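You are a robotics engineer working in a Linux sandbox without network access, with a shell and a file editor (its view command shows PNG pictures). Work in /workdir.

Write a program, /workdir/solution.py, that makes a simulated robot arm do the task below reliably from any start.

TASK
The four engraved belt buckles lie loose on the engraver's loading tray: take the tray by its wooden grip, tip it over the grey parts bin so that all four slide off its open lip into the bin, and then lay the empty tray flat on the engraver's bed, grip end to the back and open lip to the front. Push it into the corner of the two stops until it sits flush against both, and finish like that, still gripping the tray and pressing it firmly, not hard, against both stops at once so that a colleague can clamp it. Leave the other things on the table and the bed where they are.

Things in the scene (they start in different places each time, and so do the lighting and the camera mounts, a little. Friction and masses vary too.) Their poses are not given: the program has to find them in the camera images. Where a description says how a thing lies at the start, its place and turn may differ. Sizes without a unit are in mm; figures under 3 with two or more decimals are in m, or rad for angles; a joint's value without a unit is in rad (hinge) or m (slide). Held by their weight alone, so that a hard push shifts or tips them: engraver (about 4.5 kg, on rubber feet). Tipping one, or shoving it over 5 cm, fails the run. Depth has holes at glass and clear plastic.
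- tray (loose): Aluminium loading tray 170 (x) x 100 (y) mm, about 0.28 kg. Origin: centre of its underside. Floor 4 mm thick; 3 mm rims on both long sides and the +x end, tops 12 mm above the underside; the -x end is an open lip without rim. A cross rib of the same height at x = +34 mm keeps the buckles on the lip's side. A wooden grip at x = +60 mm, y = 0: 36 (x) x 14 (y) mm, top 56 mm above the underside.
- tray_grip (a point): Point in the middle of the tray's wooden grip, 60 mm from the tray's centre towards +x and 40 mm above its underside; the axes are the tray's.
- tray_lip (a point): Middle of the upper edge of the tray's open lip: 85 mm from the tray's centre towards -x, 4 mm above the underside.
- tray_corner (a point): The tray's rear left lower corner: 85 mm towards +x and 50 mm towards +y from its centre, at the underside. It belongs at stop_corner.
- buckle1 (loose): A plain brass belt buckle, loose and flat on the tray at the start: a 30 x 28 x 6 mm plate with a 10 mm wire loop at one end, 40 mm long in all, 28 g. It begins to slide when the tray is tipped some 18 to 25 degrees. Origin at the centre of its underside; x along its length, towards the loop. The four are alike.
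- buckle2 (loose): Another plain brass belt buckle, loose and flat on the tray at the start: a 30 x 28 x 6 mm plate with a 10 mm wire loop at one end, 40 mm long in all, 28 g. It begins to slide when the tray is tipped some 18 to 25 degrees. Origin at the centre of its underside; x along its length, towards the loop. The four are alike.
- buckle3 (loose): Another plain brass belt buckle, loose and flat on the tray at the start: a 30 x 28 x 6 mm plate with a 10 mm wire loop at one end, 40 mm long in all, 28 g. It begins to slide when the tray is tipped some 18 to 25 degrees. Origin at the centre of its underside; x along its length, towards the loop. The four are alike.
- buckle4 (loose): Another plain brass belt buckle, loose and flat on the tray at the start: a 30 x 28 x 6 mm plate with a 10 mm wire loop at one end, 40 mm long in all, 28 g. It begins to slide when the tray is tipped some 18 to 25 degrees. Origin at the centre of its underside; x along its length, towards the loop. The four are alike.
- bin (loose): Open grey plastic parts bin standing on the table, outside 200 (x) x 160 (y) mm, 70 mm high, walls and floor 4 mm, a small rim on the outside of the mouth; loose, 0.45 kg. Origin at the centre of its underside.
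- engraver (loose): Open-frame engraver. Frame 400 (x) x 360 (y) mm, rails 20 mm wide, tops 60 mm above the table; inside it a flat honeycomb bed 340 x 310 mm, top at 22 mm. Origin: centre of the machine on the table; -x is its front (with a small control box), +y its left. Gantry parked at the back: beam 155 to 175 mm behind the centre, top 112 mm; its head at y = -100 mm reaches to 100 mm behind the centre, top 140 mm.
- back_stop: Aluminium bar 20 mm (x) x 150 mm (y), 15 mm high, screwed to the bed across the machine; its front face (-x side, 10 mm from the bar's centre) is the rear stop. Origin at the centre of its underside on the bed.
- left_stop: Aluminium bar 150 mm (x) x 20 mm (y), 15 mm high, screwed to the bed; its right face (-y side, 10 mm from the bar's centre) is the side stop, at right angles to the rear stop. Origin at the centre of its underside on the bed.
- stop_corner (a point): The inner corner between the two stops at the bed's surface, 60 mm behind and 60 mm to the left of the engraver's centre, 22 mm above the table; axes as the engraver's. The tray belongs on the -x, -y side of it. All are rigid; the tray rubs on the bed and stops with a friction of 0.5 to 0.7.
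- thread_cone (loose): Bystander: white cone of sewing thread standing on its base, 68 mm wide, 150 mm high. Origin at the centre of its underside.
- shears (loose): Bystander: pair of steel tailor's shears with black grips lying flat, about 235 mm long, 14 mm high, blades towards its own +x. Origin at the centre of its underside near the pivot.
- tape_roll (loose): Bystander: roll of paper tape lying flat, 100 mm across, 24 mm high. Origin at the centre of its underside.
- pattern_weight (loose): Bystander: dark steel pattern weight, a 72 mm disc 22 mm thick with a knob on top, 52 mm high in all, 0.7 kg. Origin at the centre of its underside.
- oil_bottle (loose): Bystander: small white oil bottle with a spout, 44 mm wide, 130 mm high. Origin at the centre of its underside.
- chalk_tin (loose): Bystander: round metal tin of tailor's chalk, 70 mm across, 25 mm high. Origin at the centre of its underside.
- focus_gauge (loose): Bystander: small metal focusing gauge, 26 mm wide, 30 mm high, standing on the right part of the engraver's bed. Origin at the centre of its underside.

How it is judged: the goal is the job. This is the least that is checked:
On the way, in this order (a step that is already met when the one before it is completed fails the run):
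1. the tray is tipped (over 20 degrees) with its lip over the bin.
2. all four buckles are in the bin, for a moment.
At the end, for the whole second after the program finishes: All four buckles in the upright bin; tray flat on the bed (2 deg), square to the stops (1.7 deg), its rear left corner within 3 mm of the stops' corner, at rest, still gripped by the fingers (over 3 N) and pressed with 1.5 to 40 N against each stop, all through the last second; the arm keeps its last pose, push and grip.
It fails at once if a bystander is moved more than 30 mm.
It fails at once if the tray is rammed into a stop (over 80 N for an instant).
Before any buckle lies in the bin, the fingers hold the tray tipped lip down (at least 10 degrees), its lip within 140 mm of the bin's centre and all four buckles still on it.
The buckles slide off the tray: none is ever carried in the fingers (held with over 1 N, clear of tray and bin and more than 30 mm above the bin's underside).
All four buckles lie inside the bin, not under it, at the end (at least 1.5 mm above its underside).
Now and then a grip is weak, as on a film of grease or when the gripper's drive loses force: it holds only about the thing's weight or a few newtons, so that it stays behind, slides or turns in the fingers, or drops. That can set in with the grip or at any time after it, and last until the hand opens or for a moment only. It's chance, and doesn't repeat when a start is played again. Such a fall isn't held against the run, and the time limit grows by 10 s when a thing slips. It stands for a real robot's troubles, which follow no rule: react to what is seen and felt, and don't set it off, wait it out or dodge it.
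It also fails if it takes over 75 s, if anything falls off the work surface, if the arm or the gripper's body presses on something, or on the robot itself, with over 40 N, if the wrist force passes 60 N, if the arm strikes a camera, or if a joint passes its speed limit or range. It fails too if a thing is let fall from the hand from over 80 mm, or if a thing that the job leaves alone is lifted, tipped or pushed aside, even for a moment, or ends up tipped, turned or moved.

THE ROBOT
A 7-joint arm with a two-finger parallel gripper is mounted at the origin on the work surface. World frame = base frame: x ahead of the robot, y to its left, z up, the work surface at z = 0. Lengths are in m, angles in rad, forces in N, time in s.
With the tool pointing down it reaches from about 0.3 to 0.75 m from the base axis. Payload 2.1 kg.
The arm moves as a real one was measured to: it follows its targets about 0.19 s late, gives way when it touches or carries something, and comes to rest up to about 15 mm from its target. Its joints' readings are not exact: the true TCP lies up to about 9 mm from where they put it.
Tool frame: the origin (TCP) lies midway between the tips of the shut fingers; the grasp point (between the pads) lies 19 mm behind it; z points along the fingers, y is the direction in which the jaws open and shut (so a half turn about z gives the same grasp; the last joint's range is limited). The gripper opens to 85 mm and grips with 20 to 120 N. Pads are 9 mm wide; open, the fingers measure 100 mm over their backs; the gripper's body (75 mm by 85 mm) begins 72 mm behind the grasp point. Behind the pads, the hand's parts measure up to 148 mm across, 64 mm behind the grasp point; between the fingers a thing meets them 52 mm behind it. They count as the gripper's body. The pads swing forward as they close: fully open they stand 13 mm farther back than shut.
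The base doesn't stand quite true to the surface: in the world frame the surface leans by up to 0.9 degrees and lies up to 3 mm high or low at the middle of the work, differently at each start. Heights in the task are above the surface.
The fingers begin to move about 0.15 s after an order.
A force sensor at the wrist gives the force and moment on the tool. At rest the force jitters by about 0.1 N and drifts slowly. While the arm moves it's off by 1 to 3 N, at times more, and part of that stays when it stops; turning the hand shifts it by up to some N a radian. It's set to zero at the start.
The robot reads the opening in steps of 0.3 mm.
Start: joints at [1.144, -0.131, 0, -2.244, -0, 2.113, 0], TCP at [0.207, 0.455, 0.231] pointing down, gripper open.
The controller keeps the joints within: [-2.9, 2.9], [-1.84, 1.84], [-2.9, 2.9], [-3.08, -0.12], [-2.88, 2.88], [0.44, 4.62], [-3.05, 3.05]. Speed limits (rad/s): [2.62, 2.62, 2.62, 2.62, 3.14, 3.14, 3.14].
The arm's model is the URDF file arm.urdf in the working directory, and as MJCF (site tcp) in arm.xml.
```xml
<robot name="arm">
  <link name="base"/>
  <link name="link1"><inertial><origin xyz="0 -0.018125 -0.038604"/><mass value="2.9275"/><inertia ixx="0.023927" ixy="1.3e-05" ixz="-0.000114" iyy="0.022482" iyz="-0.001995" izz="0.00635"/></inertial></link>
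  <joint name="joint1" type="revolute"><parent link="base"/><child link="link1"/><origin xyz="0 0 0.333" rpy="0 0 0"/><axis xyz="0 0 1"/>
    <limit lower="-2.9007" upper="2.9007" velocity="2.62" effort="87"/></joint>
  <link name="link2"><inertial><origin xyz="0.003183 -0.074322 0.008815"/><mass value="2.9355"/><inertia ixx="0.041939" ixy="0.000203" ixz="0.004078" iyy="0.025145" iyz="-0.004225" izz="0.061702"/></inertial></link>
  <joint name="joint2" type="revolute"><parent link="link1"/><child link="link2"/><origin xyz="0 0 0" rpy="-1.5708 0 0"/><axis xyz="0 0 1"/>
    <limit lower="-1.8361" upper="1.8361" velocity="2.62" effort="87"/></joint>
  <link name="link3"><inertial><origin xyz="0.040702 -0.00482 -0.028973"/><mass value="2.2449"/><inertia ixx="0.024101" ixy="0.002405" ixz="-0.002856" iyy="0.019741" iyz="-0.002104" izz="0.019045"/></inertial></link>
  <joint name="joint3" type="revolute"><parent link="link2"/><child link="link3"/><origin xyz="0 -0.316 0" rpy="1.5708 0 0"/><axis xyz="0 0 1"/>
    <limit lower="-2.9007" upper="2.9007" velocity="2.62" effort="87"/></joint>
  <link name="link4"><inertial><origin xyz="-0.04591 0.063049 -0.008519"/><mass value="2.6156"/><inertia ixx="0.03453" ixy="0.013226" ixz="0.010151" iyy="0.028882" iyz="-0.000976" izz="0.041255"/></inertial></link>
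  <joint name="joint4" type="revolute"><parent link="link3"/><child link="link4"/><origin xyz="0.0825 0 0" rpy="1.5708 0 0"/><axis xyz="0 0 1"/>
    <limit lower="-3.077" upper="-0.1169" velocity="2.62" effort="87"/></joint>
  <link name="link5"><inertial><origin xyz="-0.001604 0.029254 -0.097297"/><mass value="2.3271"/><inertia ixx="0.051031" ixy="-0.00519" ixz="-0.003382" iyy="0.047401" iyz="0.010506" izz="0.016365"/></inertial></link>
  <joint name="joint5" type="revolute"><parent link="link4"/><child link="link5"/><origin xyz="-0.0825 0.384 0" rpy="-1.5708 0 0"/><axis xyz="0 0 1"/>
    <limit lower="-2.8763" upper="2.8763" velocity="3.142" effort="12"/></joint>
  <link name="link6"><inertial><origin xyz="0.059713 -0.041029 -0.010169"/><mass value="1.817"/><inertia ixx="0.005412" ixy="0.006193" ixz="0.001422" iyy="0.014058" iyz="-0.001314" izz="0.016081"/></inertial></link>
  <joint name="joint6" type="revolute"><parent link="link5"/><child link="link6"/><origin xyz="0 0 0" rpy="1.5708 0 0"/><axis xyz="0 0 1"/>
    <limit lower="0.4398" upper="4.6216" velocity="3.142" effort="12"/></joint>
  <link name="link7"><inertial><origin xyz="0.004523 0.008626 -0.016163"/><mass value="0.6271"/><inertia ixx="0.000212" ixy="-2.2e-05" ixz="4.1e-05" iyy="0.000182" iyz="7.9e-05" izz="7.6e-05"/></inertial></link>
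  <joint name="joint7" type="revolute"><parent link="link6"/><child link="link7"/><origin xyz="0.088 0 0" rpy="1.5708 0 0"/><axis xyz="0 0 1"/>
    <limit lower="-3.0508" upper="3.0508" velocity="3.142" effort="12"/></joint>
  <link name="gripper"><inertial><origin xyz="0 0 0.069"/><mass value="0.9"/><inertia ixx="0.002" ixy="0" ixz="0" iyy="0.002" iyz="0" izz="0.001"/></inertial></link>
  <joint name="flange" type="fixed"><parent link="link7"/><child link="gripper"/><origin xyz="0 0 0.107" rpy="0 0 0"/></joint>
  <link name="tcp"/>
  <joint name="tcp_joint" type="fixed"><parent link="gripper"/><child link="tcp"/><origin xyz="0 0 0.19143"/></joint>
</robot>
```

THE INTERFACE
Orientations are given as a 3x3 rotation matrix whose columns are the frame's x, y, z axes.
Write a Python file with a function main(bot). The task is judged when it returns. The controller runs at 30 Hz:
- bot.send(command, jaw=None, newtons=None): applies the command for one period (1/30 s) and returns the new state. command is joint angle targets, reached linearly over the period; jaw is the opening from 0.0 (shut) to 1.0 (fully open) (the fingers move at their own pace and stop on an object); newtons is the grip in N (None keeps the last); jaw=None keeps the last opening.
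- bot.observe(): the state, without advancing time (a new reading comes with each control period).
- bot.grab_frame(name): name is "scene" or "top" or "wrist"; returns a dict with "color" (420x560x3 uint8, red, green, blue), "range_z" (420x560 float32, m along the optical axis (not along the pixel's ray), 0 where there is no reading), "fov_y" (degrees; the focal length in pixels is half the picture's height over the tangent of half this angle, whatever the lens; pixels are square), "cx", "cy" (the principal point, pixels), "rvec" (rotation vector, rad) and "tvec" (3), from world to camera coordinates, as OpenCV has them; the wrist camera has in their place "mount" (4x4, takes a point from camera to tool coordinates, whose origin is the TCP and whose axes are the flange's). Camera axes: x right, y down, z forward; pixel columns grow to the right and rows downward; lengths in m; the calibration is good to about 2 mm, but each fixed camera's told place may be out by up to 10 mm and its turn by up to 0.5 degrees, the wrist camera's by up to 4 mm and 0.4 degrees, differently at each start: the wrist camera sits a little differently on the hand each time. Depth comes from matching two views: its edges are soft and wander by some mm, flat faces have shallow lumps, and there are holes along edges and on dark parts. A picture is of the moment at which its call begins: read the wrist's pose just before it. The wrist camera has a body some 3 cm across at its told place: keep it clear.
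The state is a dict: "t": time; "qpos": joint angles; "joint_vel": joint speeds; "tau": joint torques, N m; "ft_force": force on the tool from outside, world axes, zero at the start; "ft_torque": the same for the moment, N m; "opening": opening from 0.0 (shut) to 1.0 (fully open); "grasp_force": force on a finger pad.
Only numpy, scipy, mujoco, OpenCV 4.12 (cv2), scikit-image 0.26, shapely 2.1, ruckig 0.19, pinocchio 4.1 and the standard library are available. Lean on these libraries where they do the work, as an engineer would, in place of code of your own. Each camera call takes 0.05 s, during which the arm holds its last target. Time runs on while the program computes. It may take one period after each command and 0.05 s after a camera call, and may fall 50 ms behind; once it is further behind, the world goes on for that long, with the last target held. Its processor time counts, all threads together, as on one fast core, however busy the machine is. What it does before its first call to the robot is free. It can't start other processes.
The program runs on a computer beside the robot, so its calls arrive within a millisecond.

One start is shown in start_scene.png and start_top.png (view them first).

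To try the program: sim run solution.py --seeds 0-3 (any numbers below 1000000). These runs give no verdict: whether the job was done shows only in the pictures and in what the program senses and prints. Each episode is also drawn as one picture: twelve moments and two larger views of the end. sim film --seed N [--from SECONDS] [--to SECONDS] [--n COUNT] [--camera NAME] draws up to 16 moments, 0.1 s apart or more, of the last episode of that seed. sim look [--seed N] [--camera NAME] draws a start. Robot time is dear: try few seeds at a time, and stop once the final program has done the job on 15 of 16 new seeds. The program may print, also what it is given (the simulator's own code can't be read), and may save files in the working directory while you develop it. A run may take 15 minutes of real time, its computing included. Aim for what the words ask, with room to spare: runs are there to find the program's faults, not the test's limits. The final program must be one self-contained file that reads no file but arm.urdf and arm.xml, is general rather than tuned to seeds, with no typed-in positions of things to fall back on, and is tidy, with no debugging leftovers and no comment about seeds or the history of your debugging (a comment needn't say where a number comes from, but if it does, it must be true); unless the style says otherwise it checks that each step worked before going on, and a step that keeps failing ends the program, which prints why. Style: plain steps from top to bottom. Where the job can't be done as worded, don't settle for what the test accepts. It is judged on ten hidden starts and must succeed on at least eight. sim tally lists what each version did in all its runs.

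View /workdir/start_scene.png

View /workdir/start_top.png

```bash
cd /workdir; ls -la; cat arm.xml; sim --help; nproc
```

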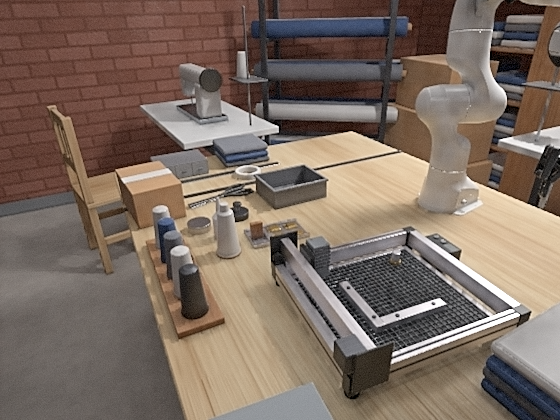

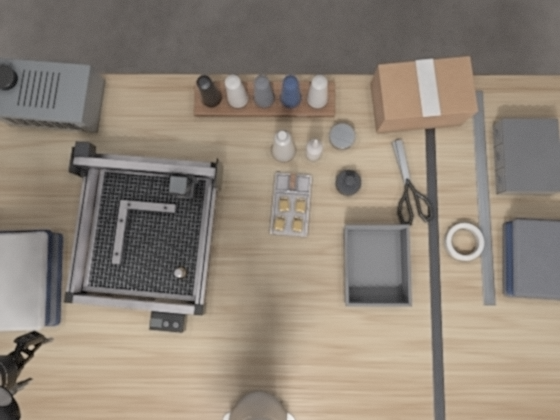

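```text
total 704
drwxr-xr-x  3 agent agent   4096 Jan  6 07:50 .
drwxr-xr-x 23 root  root    4096 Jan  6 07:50 ..
-rw-r--r--  1 agent agent   3549 Jan  1  1970 arm.urdf
-rw-r--r--  1 agent agent   2519 Jan  1  1970 arm.xml
drwxr-xr-x  2 agent agent   4096 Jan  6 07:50 pics
-rw-r--r--  1 agent agent 414537 Jan  1  1970 start_scene.png
-rw-r--r--  1 agent agent 281981 Jan  1  1970 start_top.png
<mujoco model="arm">
  <compiler angle="radian" eulerseq="XYZ"/>
  <worldbody>
    <body name="link1" pos="0 0 0.333" euler="0 0 0">
      <joint name="joint1" axis="0 0 1" range="-2.9007 2.9007" armature="0.17"/>
      <inertial pos="0 -0.018125 -0.038604" mass="2.9275" fullinertia="0.023927 0.022482 0.00635 1.3e-05 -0.000114 -0.001995"/>
      <body name="link2" pos="0 0 0" euler="-1.5708 0 0">
        <joint name="joint2" axis="0 0 1" range="-1.8361 1.8361" armature="0.142"/>
        <inertial pos="0.003183 -0.074322 0.008815" mass="2.9355" fullinertia="0.041939 0.025145 0.061702 0.000203 0.004078 -0.004225"/>
        <body name="link3" pos="0 -0.316 0" euler="1.5708 0 0">
          <joint name="joint3" axis="0 0 1" range="-2.9007 2.9007" armature="0.112"/>
          <inertial pos="0.040702 -0.00482 -0.028973" mass="2.2449" fullinertia="0.024101 0.019741 0.019045 0.002405 -0.002856 -0.002104"/>
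          <body name="link4" pos="0.0825 0 0" euler="1.5708 0 0">
            <joint name="joint4" axis="0 0 1" range="-3.077 -0.1169" armature="0.115"/>
            <inertial pos="-0.04591 0.063049 -0.008519" mass="2.6156" fullinertia="0.03453 0.028882 0.041255 0.013226 0.010151 -0.000976"/>
            <body name="link5" pos="-0.0825 0.384 0" euler="-1.5708 0 0">
              <joint name="joint5" axis="0 0 1" range="-2.8763 2.8763" armature="0.0456"/>
              <inertial pos="-0.001604 0.029254 -0.097297" mass="2.3271" fullinertia="0.051031 0.047401 0.016365 -0.00519 -0.003382 0.010506"/>
              <body name="link6" pos="0 0 0" euler="1.5708 0 0">
                <joint name="joint6" axis="0 0 1" range="0.4398 4.6216" armature="0.0421"/>
                <inertial pos="0.059713 -0.041029 -0.010169" mass="1.817" fullinertia="0.005412 0.014058 0.016081 0.006193 0.001422 -0.001314"/>
                <body name="link7" pos="0.088 0 0" euler="1.5708 0 0">
                  <joint name="joint7" axis="0 0 1" range="-3.0508 3.0508" armature="0.0293"/>
                  <inertial pos="0.004523 0.008626 -0.016163" mass="0.6271" fullinertia="0.000212 0.000182 7.6e-05 -2.2e-05 4.1e-05 7.9e-05"/>
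                  <body name="gripper" pos="0 0 0.107" euler="0 0 0">
                    <inertial pos="0 0 0.069" mass="0.9" diaginertia="0.002 0.002 0.001"/>
                    <site name="tcp" pos="0 0 0.19143"/>
                  </body>
                </body>
              </body>
            </body>
          </body>
        </body>
      </body>
    </body>
  </worldbody>
</mujoco>usage: sim [-h] {run,look,film,tally} ...

positional arguments:
  {run,look,film,tally}

options:
  -h, --help            show this help message and exit
4
```

```bash
cd /workdir; sim run --help; sim look --help; sim film --help; for s in 0 1 2 3 4 5; do sim look --seed $s --camera top; done; ls pics
```

```text
usage: sim run [-h] [--seeds SEEDS] [--film] program

positional arguments:
  program

options:
  -h, --help     show this help message and exit
  --seeds SEEDS
  --film
usage: sim look [-h] [--seed SEED] [--camera CAMERA]

options:
  -h, --help       show this help message and exit
  --seed SEED
  --camera CAMERA
usage: sim film [-h] [--seed SEED] [--from START] [--to STOP] [--n N]
                [--camera CAMERA]

options:
  -h, --help       show this help message and exit
  --seed SEED
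  --from START
  --to STOP
  --n N
  --camera CAMERA
picture: /workdir/pics/look_1.png
picture: /workdir/pics/look_2.png
picture: /workdir/pics/look_3.png
picture: /workdir/pics/look_4.png
picture: /workdir/pics/look_5.png
picture: /workdir/pics/look_6.png
look_1.png
look_2.png
look_3.png
look_4.png
look_5.png
look_6.png
```

```bash
cd /workdir; for s in 6 7 8 9 10 11; do sim look --seed $s --camera top; done; python -c "
import cv2,numpy as np
im=[cv2.imread(f'pics/look_{i}.png') for i in range(1,13)]
print(im[0].shape)
cv2.imwrite('m.png',np.vstack([np.hstack(im[i:i+3]) for i in range(0,12,3)]))"
```

View /workdir/m.png

```text
picture: /workdir/pics/look_7.png
picture: /workdir/pics/look_8.png
picture: /workdir/pics/look_9.png
picture: /workdir/pics/look_10.png
picture: /workdir/pics/look_11.png
picture: /workdir/pics/look_12.png
(420, 560, 3)
```

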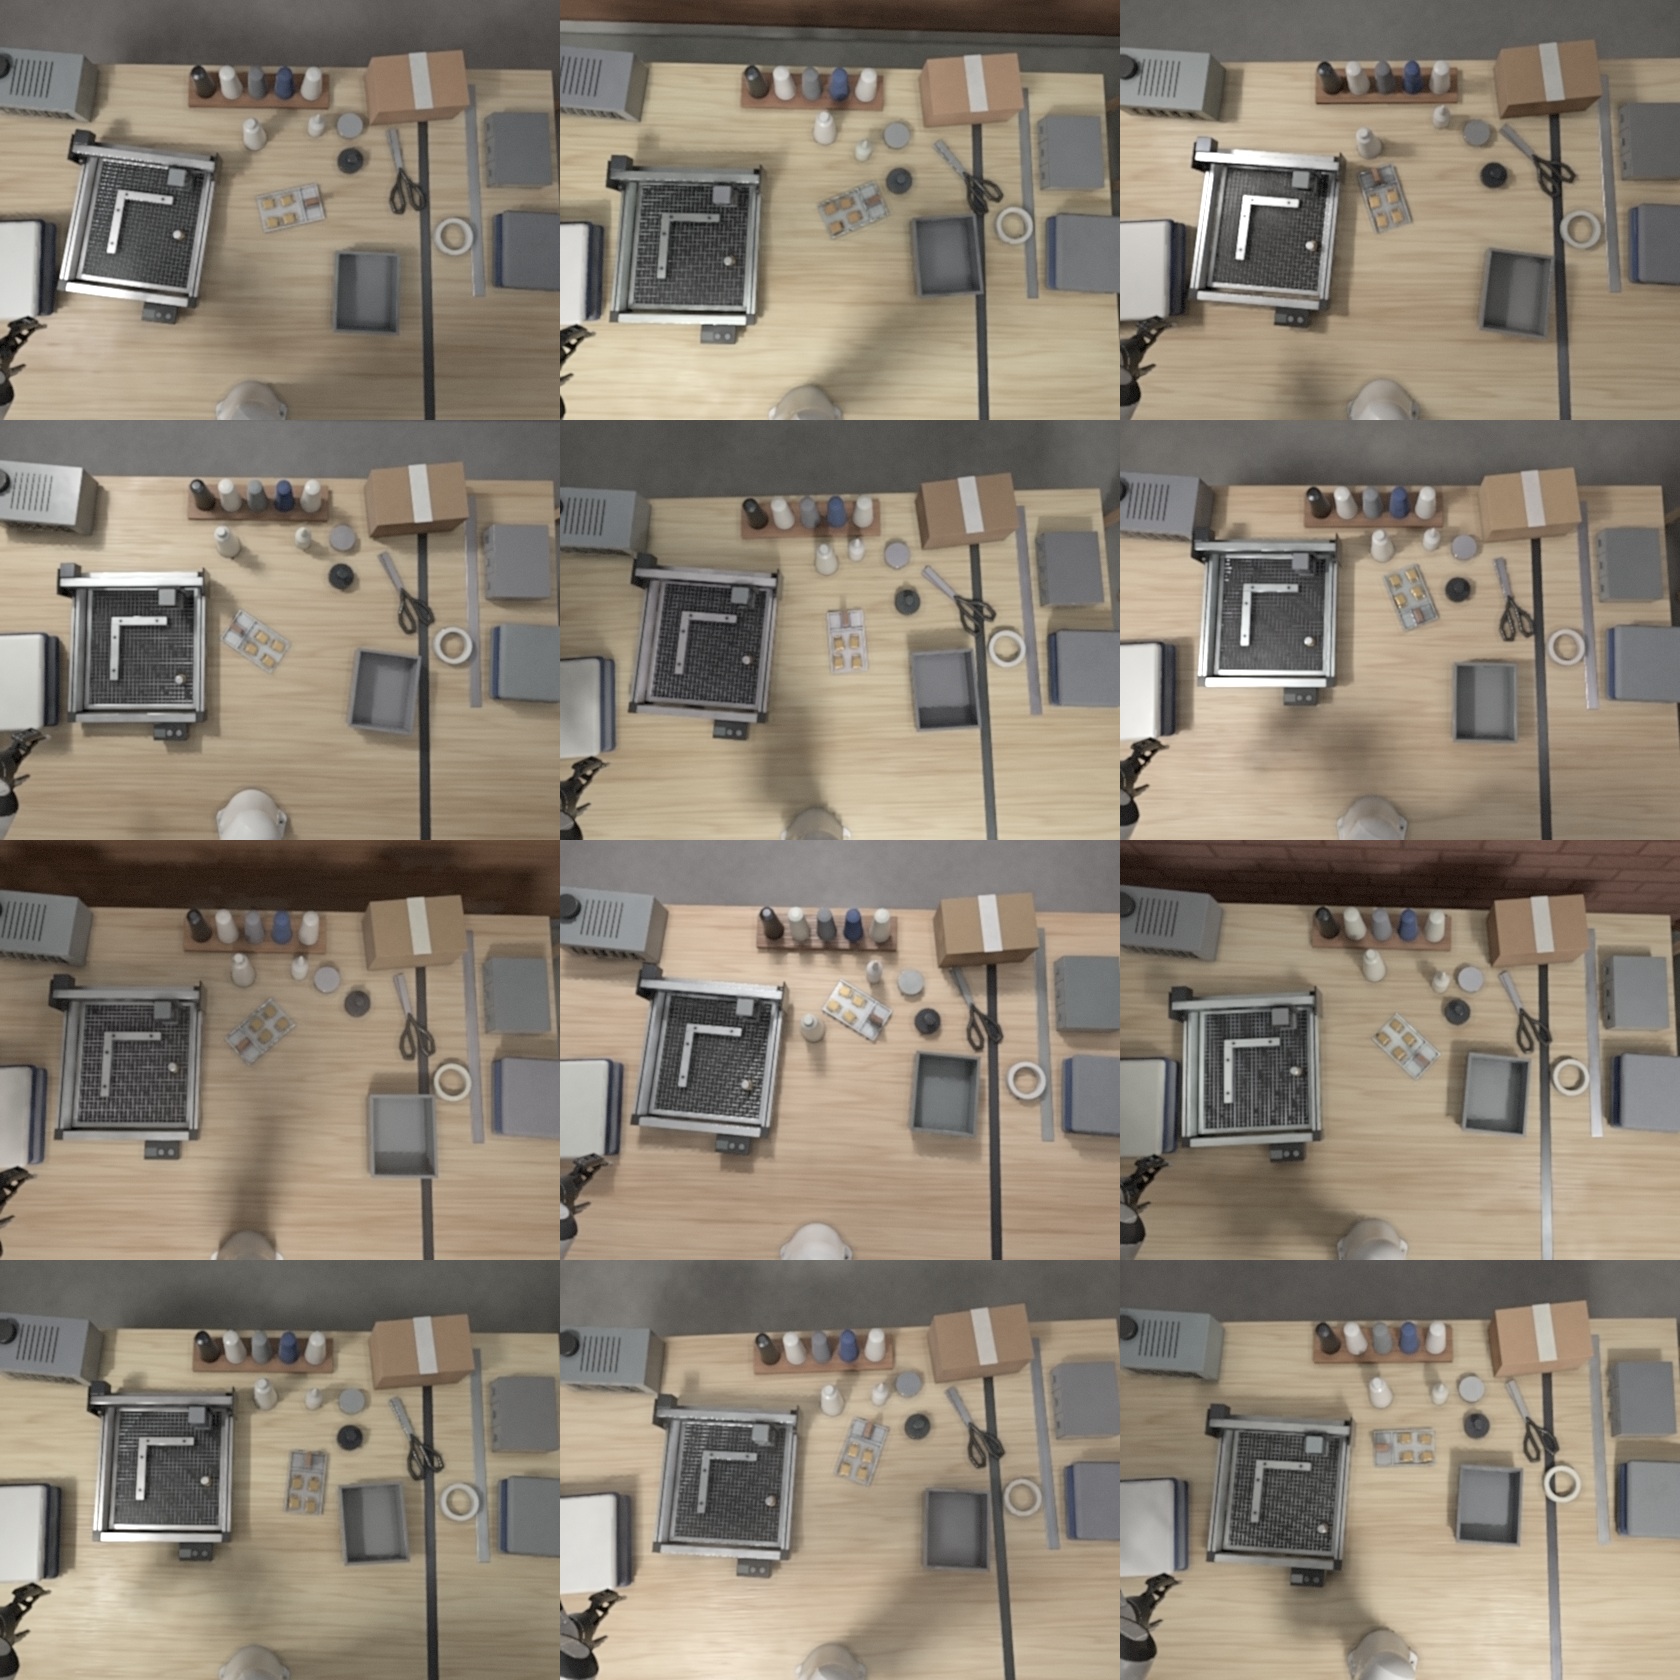

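```bash
cd /workdir; mkdir -p data; cat > cap.py <<'E'
import pickle, time, numpy as np, os
def main(bot):
    s=bot.observe(); print(s)
    d={n:bot.grab_frame(n) for n in ("scene","top","wrist")}
    d['s']=s
    for n in ("scene","top","wrist"): print(n,{k:v for k,v in d[n].items() if k not in('color','range_z')})
    i=len(os.listdir('data'))
    pickle.dump(d,open(f'data/start_{int(abs(d["top"]["tvec"][0])*1e6)}.pkl','wb'))
E
sim run cap.py --seeds 0-1; ls data pics
```

```text
seed 0: ran (1.45 s)
  peaks (forces smoothed over 0.04 s; joint_speed as a share of its limit): {'wrist_N': 0.05, 'joint_speed': 0.0}
  printed:
    {'t': 0.0, 'qpos': array([ 1.14399652e+00, -1.31699937e-01,  6.57411268e-06, -2.24332230e+00,
           -6.15145181e-08,  2.11257263e+00,  6.29487460e-06]), 'joint_vel': array([-0.00063025, -0.00078971, -0.00093201, -0.0004477 ,  0.00024412,
            0.0012776 ,  0.00016826]), 'tau': array([ -0.1365821 , -26.33548888,  -0.23484834,  22.96830636,
             0.6777187 ,   2.32369172,   0.05476451]), 'ft_force': array([0., 0., 0.]), 'ft_torque': array([-0.00404878, -0.0026189 , -0.00609   ]), 'grasp_force': 0.0, 'opening': 1.0010772833723653}
    scene {'fov_y': 56.92206539885292, 'cx': 281.1813344751854, 'cy': 214.90909193468917, 'rvec': array([ 0.5667766 ,  2.44333979, -1.44435522]), 'tvec': array([ 0.51248834, -0.02609183,  1.29380118])}
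    top {'fov_y': 51.80140693491564, 'cx': 285.8610219243539, 'cy': 203.06021954179778, 'rvec': array([ 2.1644288 , -2.14789286,  0.11735218]), 'tvec': array([-0.08819902,  0.54529666,  1.15167283])}
    wrist {'fov_y': 52.23718927398552, 'cx': 273.0032514982683, 'cy': 211.29552439364974, 'mount': array([[ 1.56106354e-04,  9.67949804e-01,  2.51143688e-01,
            -7.10697354e-02],
           [-9.99999905e-01,  4.86525431e-05,  4.34066730e-04,
             3.32065294e-03],
           [ 4.07936027e-04, -2.51143732e-01,  9.67949720e-01,
            -1.71763363e-01],
           [ 0.00000000e+00,  0.00000000e+00,  0.00000000e+00,
             1.00000000e+00]])}
seed 1: ran (1.45 s)
  peaks (forces smoothed over 0.04 s; joint_speed as a share of its limit): {'wrist_N': 0.03, 'joint_speed': 0.0}
  printed:
    {'t': 0.0, 'qpos': array([ 1.14400071e+00, -1.31685080e-01,  1.04888301e-06, -2.24332396e+00,
            1.11742738e-06,  2.11259235e+00, -1.86341219e-06]), 'joint_vel': array([-0.00075498, -0.00010552,  0.00082953,  0.00086367,  0.00043659,
            0.00060123,  0.00038711]), 'tau': array([ -0.33266224, -25.93376691,  -0.44413464,  23.1204959 ,
             0.71487025,   2.36767659,   0.05362326]), 'ft_force': array([0., 0., 0.]), 'ft_torque': array([ 0.00600968, -0.01374987,  0.00406804]), 'grasp_force': 0.0, 'opening': 1.0010772833723653}
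    scene {'fov_y': 56.92206539885292, 'cx': 281.1813344751854, 'cy': 214.90909193468917, 'rvec': array([ 0.54599989,  2.46890692, -1.47930878]), 'tvec': array([ 0.54686037, -0.04683551,  1.2819964 ])}
    top {'fov_y': 51.80140693491564, 'cx': 285.8610219243539, 'cy': 203.06021954179778, 'rvec': array([ 2.19291207, -2.15804353,  0.14491509]), 'tvec': array([-0.09668852,  0.5416374 ,  1.13012725])}
    wrist {'fov_y': 52.23718927398552, 'cx': 273.0032514982683, 'cy': 211.29552439364974, 'mount': array([[ 1.56106354e-04,  9.67949804e-01,  2.51143688e-01,
            -7.10695890e-02],
           [-9.99999905e-01,  4.86525431e-05,  4.34066730e-04,
             3.31930000e-03],
           [ 4.07936027e-04, -2.51143732e-01,  9.67949720e-01,
            -1.71761261e-01],
           [ 0.00000000e+00,  0.00000000e+00,  0.00000000e+00,
             1.00000000e+00]])}
2 run
data:
start_88199.pkl
start_96688.pkl

pics:
look_1.png
look_10.png
look_11.png
look_12.png
look_2.png
look_3.png
look_4.png
look_5.png
look_6.png
look_7.png
look_8.png
look_9.png
```

```bash
cd /workdir; cat > v.py <<'E'
import pickle,numpy as np,cv2,sys
d=pickle.load(open('data/start_88199.pkl','rb'))
def cloud(f):
    z=f['range_z'];h,w=z.shape;F=h/2/np.tan(np.radians(f['fov_y'])/2)
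    u,v=np.meshgrid(np.arange(w),np.arange(h))
    P=np.dstack([(u-f['cx'])/F*z,(v-f['cy'])/F*z,z])
    R=cv2.Rodrigues(f['rvec'])[0]
    print(-R.T@f['tvec'])
    return (P-f['tvec'])@R
o=[]
for n in('top','scene'):
    W=cloud(d[n]);hh=W[...,2]
    im=cv2.applyColorMap(np.clip((hh+.02)/.12*255,0,255).astype('u1'),cv2.COLORMAP_TURBO);im[d[n]['range_z']==0]=0
    o.append(im)
a=cv2.resize(o[0],None,fx=2,fy=2,interpolation=0)
cv2.imwrite('m.png',np.vstack([a,np.hstack([o[1],d['wrist']['color'][...,::-1]])]))
E
python v.py
```

View /workdir/m.png

```text
[ 0.40661657 -0.09555573  1.20706665]
[0.97980817 0.79336415 0.58974221]
```

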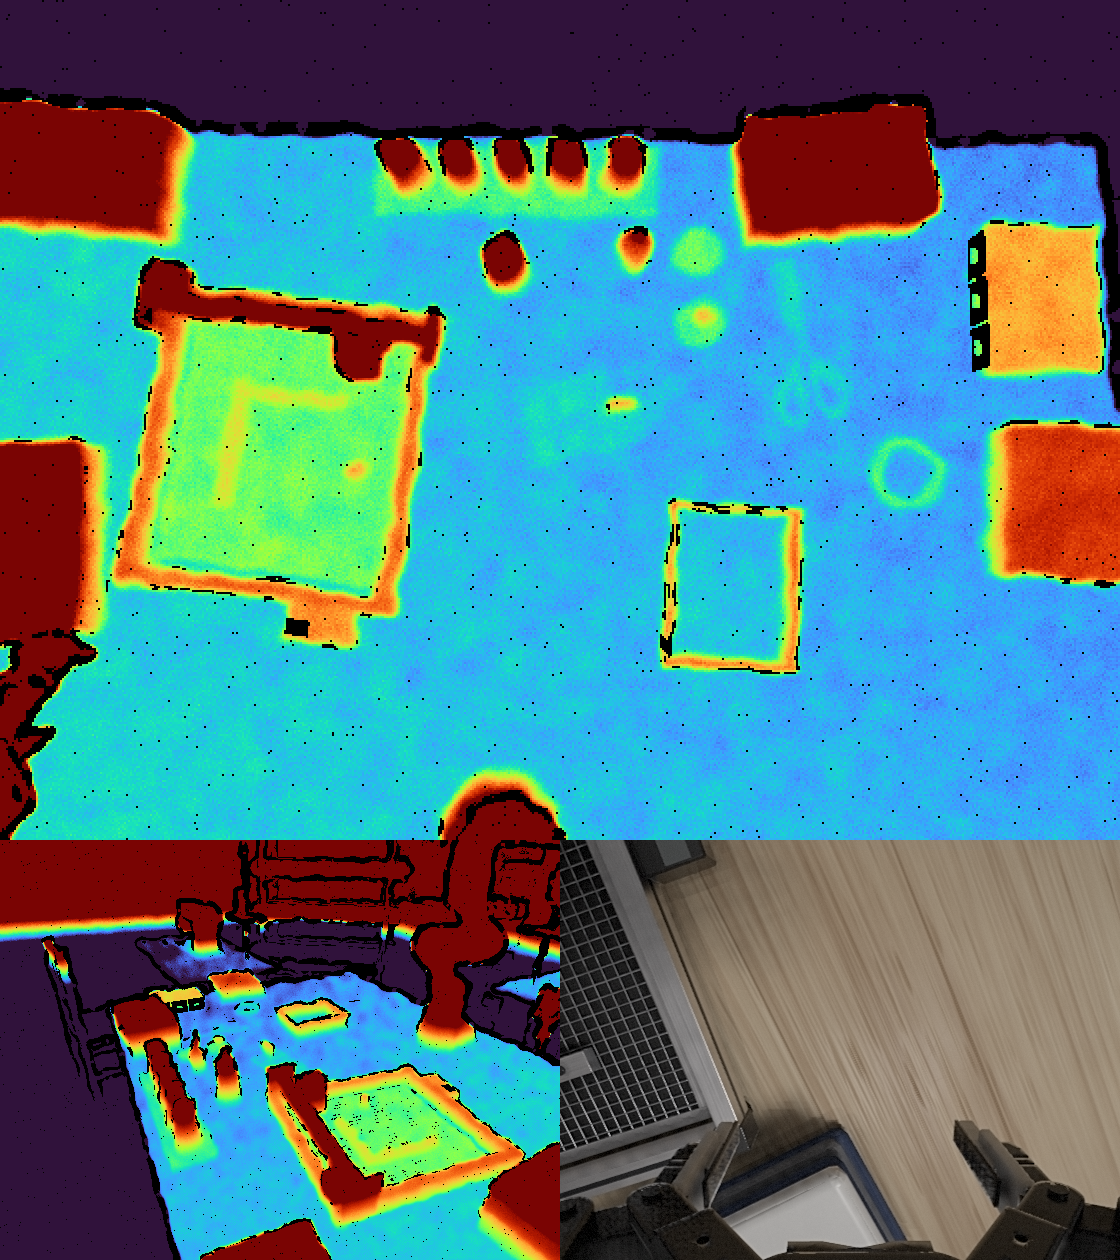

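```bash
cd /workdir; cat > cap.py <<'E'
import pickle, os
def main(bot):
    d={n:bot.grab_frame(n) for n in ("scene","top")}
    pickle.dump(d,open(f'data/start_{int(abs(d["top"]["tvec"][0])*1e6)}.pkl','wb'))
E
sim run cap.py --seeds 2-9 | grep ran; ls data
cat > v.py <<'E'
import pickle,numpy as np,cv2,sys,glob
def cloud(f):
    z=f['range_z'];h,w=z.shape;F=h/2/np.tan(np.radians(f['fov_y'])/2)
    u,v=np.meshgrid(np.arange(w),np.arange(h))
    P=np.dstack([(u-f['cx'])/F*z,(v-f['cy'])/F*z,z])
    R=cv2.Rodrigues(f['rvec'])[0]
    return (P-f['tvec'])@R
o=[]
for p in sorted(glob.glob('data/start*'))[:6]:
    f=pickle.load(open(p,'rb'))['top']
    W=cloud(f);hh=W[...,2]
    im=cv2.applyColorMap(np.clip((hh+.02)/.09*255,0,255).astype('u1'),cv2.COLORMAP_TURBO);im[f['range_z']==0]=0
    c=f['color'][...,::-1]
    lab=cv2.cvtColor(f['color'],cv2.COLOR_RGB2HSV)
    s=np.dstack([lab[...,1]*1.6]*3).clip(0,255).astype('u1')
    o.append(cv2.resize(np.hstack([x[130:260,210:360] for x in (c,im,s)]),None,fx=2,fy=2,interpolation=0))
cv2.imwrite('m.png',np.hstack([np.vstack(o[:3]),np.vstack(o[3:])]))
E
python v.py
```

View /workdir/m.png

```text
seed 2: ran (1.4 s)
seed 3: ran (1.4 s)
seed 4: ran (1.4 s)
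seed 5: ran (1.4 s)
seed 6: ran (1.4 s)
seed 7: ran (1.4 s)
seed 8: ran (1.4 s)
seed 9: ran (1.4 s)
start_100352.pkl
start_106045.pkl
start_56833.pkl
start_75690.pkl
start_76491.pkl
start_83109.pkl
start_88199.pkl
start_88741.pkl
start_95431.pkl
start_96688.pkl
```

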